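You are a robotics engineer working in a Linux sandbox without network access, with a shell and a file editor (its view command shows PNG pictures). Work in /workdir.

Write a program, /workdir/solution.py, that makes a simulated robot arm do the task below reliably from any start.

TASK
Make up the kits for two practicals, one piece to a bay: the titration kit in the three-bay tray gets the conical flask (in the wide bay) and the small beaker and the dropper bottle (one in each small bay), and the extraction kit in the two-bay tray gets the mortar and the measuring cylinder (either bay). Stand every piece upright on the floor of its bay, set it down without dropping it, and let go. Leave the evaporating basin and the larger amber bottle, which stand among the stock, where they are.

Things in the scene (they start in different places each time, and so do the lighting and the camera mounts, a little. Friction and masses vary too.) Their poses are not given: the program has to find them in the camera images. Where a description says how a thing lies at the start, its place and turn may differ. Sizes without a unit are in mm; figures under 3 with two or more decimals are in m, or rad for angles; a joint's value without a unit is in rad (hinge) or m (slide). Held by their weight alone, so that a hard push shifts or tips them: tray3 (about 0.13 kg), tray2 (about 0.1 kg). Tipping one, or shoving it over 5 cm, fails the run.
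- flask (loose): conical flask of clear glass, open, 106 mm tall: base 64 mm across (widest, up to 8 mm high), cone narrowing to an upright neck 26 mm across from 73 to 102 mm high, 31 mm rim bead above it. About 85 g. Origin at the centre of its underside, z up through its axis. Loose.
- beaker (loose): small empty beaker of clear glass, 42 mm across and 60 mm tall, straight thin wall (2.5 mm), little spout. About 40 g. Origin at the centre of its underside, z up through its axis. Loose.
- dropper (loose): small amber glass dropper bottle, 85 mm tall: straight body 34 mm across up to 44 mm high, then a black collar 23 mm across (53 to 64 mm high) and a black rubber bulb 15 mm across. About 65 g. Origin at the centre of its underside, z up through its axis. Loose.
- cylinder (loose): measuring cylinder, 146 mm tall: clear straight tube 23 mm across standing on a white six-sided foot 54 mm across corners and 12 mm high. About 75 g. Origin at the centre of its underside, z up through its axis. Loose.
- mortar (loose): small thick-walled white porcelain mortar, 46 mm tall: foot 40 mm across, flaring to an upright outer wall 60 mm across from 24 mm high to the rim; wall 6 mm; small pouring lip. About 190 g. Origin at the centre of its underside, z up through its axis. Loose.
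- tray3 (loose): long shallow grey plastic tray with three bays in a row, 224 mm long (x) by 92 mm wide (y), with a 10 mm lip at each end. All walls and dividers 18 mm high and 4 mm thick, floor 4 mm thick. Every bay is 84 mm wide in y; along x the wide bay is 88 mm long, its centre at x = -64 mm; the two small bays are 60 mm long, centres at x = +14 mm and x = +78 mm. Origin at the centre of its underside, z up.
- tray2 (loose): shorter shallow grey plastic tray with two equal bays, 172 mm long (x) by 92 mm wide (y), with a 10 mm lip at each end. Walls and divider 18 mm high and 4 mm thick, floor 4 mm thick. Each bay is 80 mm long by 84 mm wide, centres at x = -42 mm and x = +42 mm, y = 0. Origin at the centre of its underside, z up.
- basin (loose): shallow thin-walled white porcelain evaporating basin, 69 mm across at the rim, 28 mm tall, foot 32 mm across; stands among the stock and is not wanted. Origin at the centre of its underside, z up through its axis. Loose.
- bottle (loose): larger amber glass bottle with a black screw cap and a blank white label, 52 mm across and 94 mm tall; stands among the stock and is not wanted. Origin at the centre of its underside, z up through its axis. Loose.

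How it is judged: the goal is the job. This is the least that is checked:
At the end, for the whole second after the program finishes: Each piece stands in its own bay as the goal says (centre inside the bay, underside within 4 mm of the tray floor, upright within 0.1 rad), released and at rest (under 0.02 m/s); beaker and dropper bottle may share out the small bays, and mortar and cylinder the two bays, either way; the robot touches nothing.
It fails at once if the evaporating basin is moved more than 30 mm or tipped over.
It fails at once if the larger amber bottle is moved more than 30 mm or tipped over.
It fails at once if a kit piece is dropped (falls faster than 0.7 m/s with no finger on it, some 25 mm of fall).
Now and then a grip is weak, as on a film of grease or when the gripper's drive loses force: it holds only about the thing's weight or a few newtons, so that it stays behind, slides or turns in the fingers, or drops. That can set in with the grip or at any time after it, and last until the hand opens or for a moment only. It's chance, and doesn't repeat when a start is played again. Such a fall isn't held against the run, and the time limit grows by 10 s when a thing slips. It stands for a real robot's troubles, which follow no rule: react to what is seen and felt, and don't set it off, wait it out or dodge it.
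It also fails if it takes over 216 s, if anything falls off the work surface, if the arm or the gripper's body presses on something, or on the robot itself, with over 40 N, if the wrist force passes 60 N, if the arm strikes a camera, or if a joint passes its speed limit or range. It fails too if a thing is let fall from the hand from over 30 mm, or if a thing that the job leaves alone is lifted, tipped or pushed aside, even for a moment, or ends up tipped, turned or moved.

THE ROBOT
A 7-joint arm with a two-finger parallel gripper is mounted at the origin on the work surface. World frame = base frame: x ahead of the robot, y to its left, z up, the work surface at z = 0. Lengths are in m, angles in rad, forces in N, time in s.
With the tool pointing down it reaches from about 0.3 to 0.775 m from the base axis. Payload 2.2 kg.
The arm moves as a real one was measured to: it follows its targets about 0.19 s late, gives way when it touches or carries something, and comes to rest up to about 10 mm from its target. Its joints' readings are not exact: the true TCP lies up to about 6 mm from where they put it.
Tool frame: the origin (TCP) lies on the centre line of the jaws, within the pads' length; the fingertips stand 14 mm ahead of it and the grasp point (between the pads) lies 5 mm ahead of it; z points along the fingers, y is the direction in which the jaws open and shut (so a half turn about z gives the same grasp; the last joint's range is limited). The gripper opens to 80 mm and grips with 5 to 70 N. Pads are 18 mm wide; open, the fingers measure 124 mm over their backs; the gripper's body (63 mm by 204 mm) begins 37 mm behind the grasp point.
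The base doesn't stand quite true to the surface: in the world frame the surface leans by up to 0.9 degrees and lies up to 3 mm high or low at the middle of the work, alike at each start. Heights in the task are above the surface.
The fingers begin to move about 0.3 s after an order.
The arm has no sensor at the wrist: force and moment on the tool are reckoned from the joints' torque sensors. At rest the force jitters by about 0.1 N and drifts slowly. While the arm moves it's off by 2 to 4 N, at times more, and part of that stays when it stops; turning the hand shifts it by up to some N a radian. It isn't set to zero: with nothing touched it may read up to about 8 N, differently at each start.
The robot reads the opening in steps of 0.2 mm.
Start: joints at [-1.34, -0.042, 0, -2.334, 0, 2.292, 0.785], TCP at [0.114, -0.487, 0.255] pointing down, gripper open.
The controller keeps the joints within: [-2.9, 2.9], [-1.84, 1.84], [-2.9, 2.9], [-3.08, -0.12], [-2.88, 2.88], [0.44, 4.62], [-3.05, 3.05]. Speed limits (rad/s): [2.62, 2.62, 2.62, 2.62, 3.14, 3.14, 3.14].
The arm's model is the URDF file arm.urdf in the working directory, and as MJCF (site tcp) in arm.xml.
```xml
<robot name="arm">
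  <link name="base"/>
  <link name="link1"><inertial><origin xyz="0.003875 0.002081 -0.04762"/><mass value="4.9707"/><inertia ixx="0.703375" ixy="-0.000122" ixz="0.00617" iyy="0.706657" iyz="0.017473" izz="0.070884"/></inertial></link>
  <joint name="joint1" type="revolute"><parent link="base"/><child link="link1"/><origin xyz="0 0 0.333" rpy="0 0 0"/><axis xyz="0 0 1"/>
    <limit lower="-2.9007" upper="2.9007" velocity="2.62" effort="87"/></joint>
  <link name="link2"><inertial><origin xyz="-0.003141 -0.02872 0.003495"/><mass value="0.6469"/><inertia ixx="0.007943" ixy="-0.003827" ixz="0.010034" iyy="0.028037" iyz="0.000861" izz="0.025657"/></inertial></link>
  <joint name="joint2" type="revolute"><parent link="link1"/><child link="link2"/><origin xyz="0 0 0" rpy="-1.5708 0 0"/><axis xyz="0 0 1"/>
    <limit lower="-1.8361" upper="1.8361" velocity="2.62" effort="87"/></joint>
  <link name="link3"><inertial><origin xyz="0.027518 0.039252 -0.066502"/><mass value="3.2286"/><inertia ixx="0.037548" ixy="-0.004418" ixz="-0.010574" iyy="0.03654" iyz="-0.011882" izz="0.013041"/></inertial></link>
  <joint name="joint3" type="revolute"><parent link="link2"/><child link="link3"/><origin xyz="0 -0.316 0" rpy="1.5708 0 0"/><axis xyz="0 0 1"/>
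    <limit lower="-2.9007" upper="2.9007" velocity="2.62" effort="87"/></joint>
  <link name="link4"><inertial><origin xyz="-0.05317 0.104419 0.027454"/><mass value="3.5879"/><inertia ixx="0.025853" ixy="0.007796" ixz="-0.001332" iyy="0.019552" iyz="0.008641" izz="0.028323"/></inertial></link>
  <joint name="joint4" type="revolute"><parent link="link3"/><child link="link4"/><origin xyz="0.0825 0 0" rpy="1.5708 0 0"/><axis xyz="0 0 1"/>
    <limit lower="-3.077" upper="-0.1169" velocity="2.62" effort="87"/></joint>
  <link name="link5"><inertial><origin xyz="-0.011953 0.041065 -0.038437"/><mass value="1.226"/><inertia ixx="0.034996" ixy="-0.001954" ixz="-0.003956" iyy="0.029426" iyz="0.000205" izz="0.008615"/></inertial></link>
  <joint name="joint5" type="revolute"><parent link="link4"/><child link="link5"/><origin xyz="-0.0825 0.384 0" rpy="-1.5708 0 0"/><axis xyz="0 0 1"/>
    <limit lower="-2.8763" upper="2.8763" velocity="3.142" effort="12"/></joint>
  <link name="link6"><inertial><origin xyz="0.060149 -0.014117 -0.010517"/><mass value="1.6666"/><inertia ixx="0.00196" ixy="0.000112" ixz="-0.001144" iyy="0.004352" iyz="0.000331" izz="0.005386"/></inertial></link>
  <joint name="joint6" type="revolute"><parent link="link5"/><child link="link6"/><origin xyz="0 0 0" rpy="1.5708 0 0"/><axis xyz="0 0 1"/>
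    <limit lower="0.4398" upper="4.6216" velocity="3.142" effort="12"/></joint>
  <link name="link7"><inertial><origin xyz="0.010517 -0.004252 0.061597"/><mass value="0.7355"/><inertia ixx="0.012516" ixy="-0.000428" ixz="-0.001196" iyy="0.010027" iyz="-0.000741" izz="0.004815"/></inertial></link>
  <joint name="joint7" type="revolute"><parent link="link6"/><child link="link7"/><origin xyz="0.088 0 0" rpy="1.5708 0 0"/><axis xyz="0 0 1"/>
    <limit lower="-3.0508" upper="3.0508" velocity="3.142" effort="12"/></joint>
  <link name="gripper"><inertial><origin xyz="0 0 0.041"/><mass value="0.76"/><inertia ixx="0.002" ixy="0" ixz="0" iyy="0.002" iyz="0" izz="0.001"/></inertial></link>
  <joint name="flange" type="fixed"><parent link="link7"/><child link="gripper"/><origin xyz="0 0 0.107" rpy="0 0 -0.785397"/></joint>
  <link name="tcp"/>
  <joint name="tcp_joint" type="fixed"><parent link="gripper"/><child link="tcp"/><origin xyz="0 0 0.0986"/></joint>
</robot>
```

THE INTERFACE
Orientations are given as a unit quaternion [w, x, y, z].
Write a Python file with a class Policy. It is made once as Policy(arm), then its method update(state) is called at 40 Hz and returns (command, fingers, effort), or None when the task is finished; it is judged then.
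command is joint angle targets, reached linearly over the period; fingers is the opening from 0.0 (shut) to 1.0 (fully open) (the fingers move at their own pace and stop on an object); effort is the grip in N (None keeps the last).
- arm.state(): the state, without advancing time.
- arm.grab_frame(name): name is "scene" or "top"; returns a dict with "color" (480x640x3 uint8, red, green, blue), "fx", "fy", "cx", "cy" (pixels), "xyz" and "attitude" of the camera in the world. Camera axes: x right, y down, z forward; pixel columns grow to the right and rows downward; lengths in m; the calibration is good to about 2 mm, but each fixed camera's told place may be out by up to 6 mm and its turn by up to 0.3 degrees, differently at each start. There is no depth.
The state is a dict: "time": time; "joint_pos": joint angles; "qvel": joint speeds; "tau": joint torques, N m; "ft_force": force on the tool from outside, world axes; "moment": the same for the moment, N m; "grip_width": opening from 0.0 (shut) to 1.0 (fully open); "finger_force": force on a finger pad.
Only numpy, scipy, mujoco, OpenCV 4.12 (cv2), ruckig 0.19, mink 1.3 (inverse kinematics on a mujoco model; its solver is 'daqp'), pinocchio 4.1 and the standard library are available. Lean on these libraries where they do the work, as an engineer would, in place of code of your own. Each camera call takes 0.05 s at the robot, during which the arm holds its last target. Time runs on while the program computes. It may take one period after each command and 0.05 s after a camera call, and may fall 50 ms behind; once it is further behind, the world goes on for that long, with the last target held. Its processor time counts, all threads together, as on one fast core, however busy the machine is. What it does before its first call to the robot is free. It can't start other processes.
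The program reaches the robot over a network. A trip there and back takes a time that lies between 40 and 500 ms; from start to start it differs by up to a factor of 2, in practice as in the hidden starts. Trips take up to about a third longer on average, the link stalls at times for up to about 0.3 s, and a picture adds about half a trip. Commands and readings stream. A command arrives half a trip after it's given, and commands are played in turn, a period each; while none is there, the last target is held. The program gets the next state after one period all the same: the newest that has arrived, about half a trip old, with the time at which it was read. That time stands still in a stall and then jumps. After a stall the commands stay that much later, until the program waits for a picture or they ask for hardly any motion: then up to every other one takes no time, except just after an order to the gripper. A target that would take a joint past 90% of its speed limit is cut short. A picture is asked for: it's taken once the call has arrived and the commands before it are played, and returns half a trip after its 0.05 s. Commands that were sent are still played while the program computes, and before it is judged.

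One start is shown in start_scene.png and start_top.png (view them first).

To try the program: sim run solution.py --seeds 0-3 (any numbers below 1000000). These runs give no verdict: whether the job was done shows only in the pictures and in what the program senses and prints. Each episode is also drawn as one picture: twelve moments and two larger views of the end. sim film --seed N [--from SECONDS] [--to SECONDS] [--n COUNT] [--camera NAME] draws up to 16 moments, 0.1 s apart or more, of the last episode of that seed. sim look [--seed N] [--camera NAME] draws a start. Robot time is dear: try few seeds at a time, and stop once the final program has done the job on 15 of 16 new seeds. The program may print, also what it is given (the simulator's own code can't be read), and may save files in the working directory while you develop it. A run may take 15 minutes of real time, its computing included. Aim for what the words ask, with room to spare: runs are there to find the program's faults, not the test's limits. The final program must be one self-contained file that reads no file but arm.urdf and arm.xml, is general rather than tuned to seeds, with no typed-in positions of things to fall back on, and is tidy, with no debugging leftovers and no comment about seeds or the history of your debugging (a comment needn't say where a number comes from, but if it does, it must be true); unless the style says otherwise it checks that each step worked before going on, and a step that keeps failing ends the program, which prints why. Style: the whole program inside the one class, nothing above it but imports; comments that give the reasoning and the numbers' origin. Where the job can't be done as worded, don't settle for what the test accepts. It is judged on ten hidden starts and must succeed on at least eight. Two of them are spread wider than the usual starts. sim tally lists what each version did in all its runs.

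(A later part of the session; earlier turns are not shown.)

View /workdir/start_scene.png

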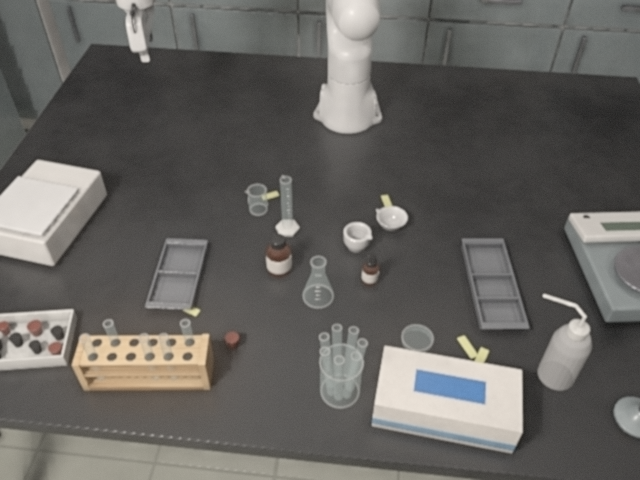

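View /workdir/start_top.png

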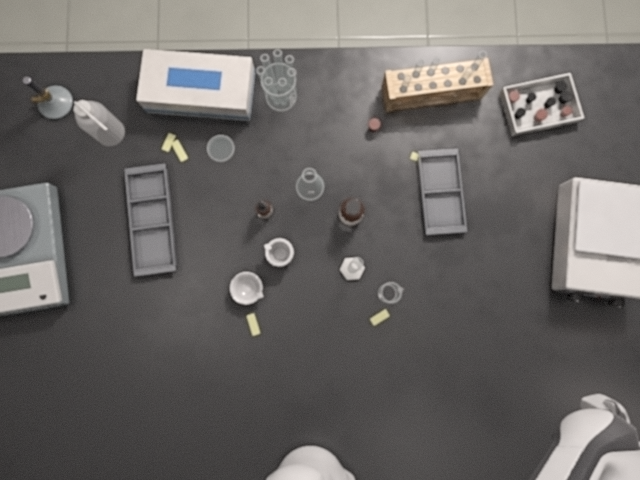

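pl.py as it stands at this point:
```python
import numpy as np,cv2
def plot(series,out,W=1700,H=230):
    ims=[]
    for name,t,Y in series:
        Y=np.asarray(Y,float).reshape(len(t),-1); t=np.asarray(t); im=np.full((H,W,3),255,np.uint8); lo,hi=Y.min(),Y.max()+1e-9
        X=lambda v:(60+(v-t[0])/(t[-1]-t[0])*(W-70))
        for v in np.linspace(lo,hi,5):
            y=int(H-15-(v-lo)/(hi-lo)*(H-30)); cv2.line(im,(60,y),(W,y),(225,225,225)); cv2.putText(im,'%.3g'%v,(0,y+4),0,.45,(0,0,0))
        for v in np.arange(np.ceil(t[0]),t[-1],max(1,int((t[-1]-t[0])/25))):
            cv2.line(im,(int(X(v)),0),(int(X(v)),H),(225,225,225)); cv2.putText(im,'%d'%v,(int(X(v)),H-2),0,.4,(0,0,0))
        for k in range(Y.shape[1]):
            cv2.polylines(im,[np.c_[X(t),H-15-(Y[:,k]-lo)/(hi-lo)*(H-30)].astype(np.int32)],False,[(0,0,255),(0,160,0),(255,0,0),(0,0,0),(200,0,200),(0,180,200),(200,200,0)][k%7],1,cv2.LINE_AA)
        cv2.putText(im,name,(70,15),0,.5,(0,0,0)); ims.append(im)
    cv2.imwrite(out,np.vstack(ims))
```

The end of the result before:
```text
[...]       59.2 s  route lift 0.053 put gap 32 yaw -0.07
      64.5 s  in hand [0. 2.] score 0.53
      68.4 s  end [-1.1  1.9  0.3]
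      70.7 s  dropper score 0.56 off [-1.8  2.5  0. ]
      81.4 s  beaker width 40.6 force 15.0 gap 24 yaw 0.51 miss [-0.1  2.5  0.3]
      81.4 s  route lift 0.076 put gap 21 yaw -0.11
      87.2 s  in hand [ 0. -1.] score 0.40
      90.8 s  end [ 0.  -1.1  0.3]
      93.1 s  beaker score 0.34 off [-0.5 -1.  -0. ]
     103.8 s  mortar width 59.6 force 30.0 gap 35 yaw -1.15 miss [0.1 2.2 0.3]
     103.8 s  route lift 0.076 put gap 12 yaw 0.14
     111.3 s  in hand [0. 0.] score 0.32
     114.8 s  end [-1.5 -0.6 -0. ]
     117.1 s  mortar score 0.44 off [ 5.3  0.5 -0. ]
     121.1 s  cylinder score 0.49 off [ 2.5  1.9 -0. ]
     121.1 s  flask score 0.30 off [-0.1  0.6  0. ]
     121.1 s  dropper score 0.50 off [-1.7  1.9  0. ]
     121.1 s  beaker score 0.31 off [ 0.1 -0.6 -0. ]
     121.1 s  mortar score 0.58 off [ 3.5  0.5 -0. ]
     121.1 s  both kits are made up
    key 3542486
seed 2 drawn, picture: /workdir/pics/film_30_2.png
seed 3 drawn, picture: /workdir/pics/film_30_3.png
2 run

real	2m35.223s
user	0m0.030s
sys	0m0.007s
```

View /workdir/pics/film_30_2.png

```bash
cd /workdir; cat > show.py <<'E'
import sys,pickle,numpy as np
from pl import plot
D=pickle.load(open('data/run_%s.pkl'%sys.argv[1],'rb')); a,b=float(sys.argv[2]),float(sys.argv[3])
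L=[l for l in D['log'] if a<l['time']<b]; g=lambda k:np.array([l[k] for l in L]); t=g('time')
plot([('z',t,np.c_[g('p')[:,2],g('pm')[:,2]]*1e3),('xy',t,np.c_[g('p')[:,:2],g('pm')[:,:2]]),('err',t,np.clip(g('pm')-g('p')[:,:3],-.008,.008)*1e3),('F',t,g('ft_force')),('w ff',t,np.c_[g('f')*80,g('grip_width')*80,g('finger_force')])],'pics/p.png')
E
python show.py 3401667 62 116
```

View /workdir/pics/p.png

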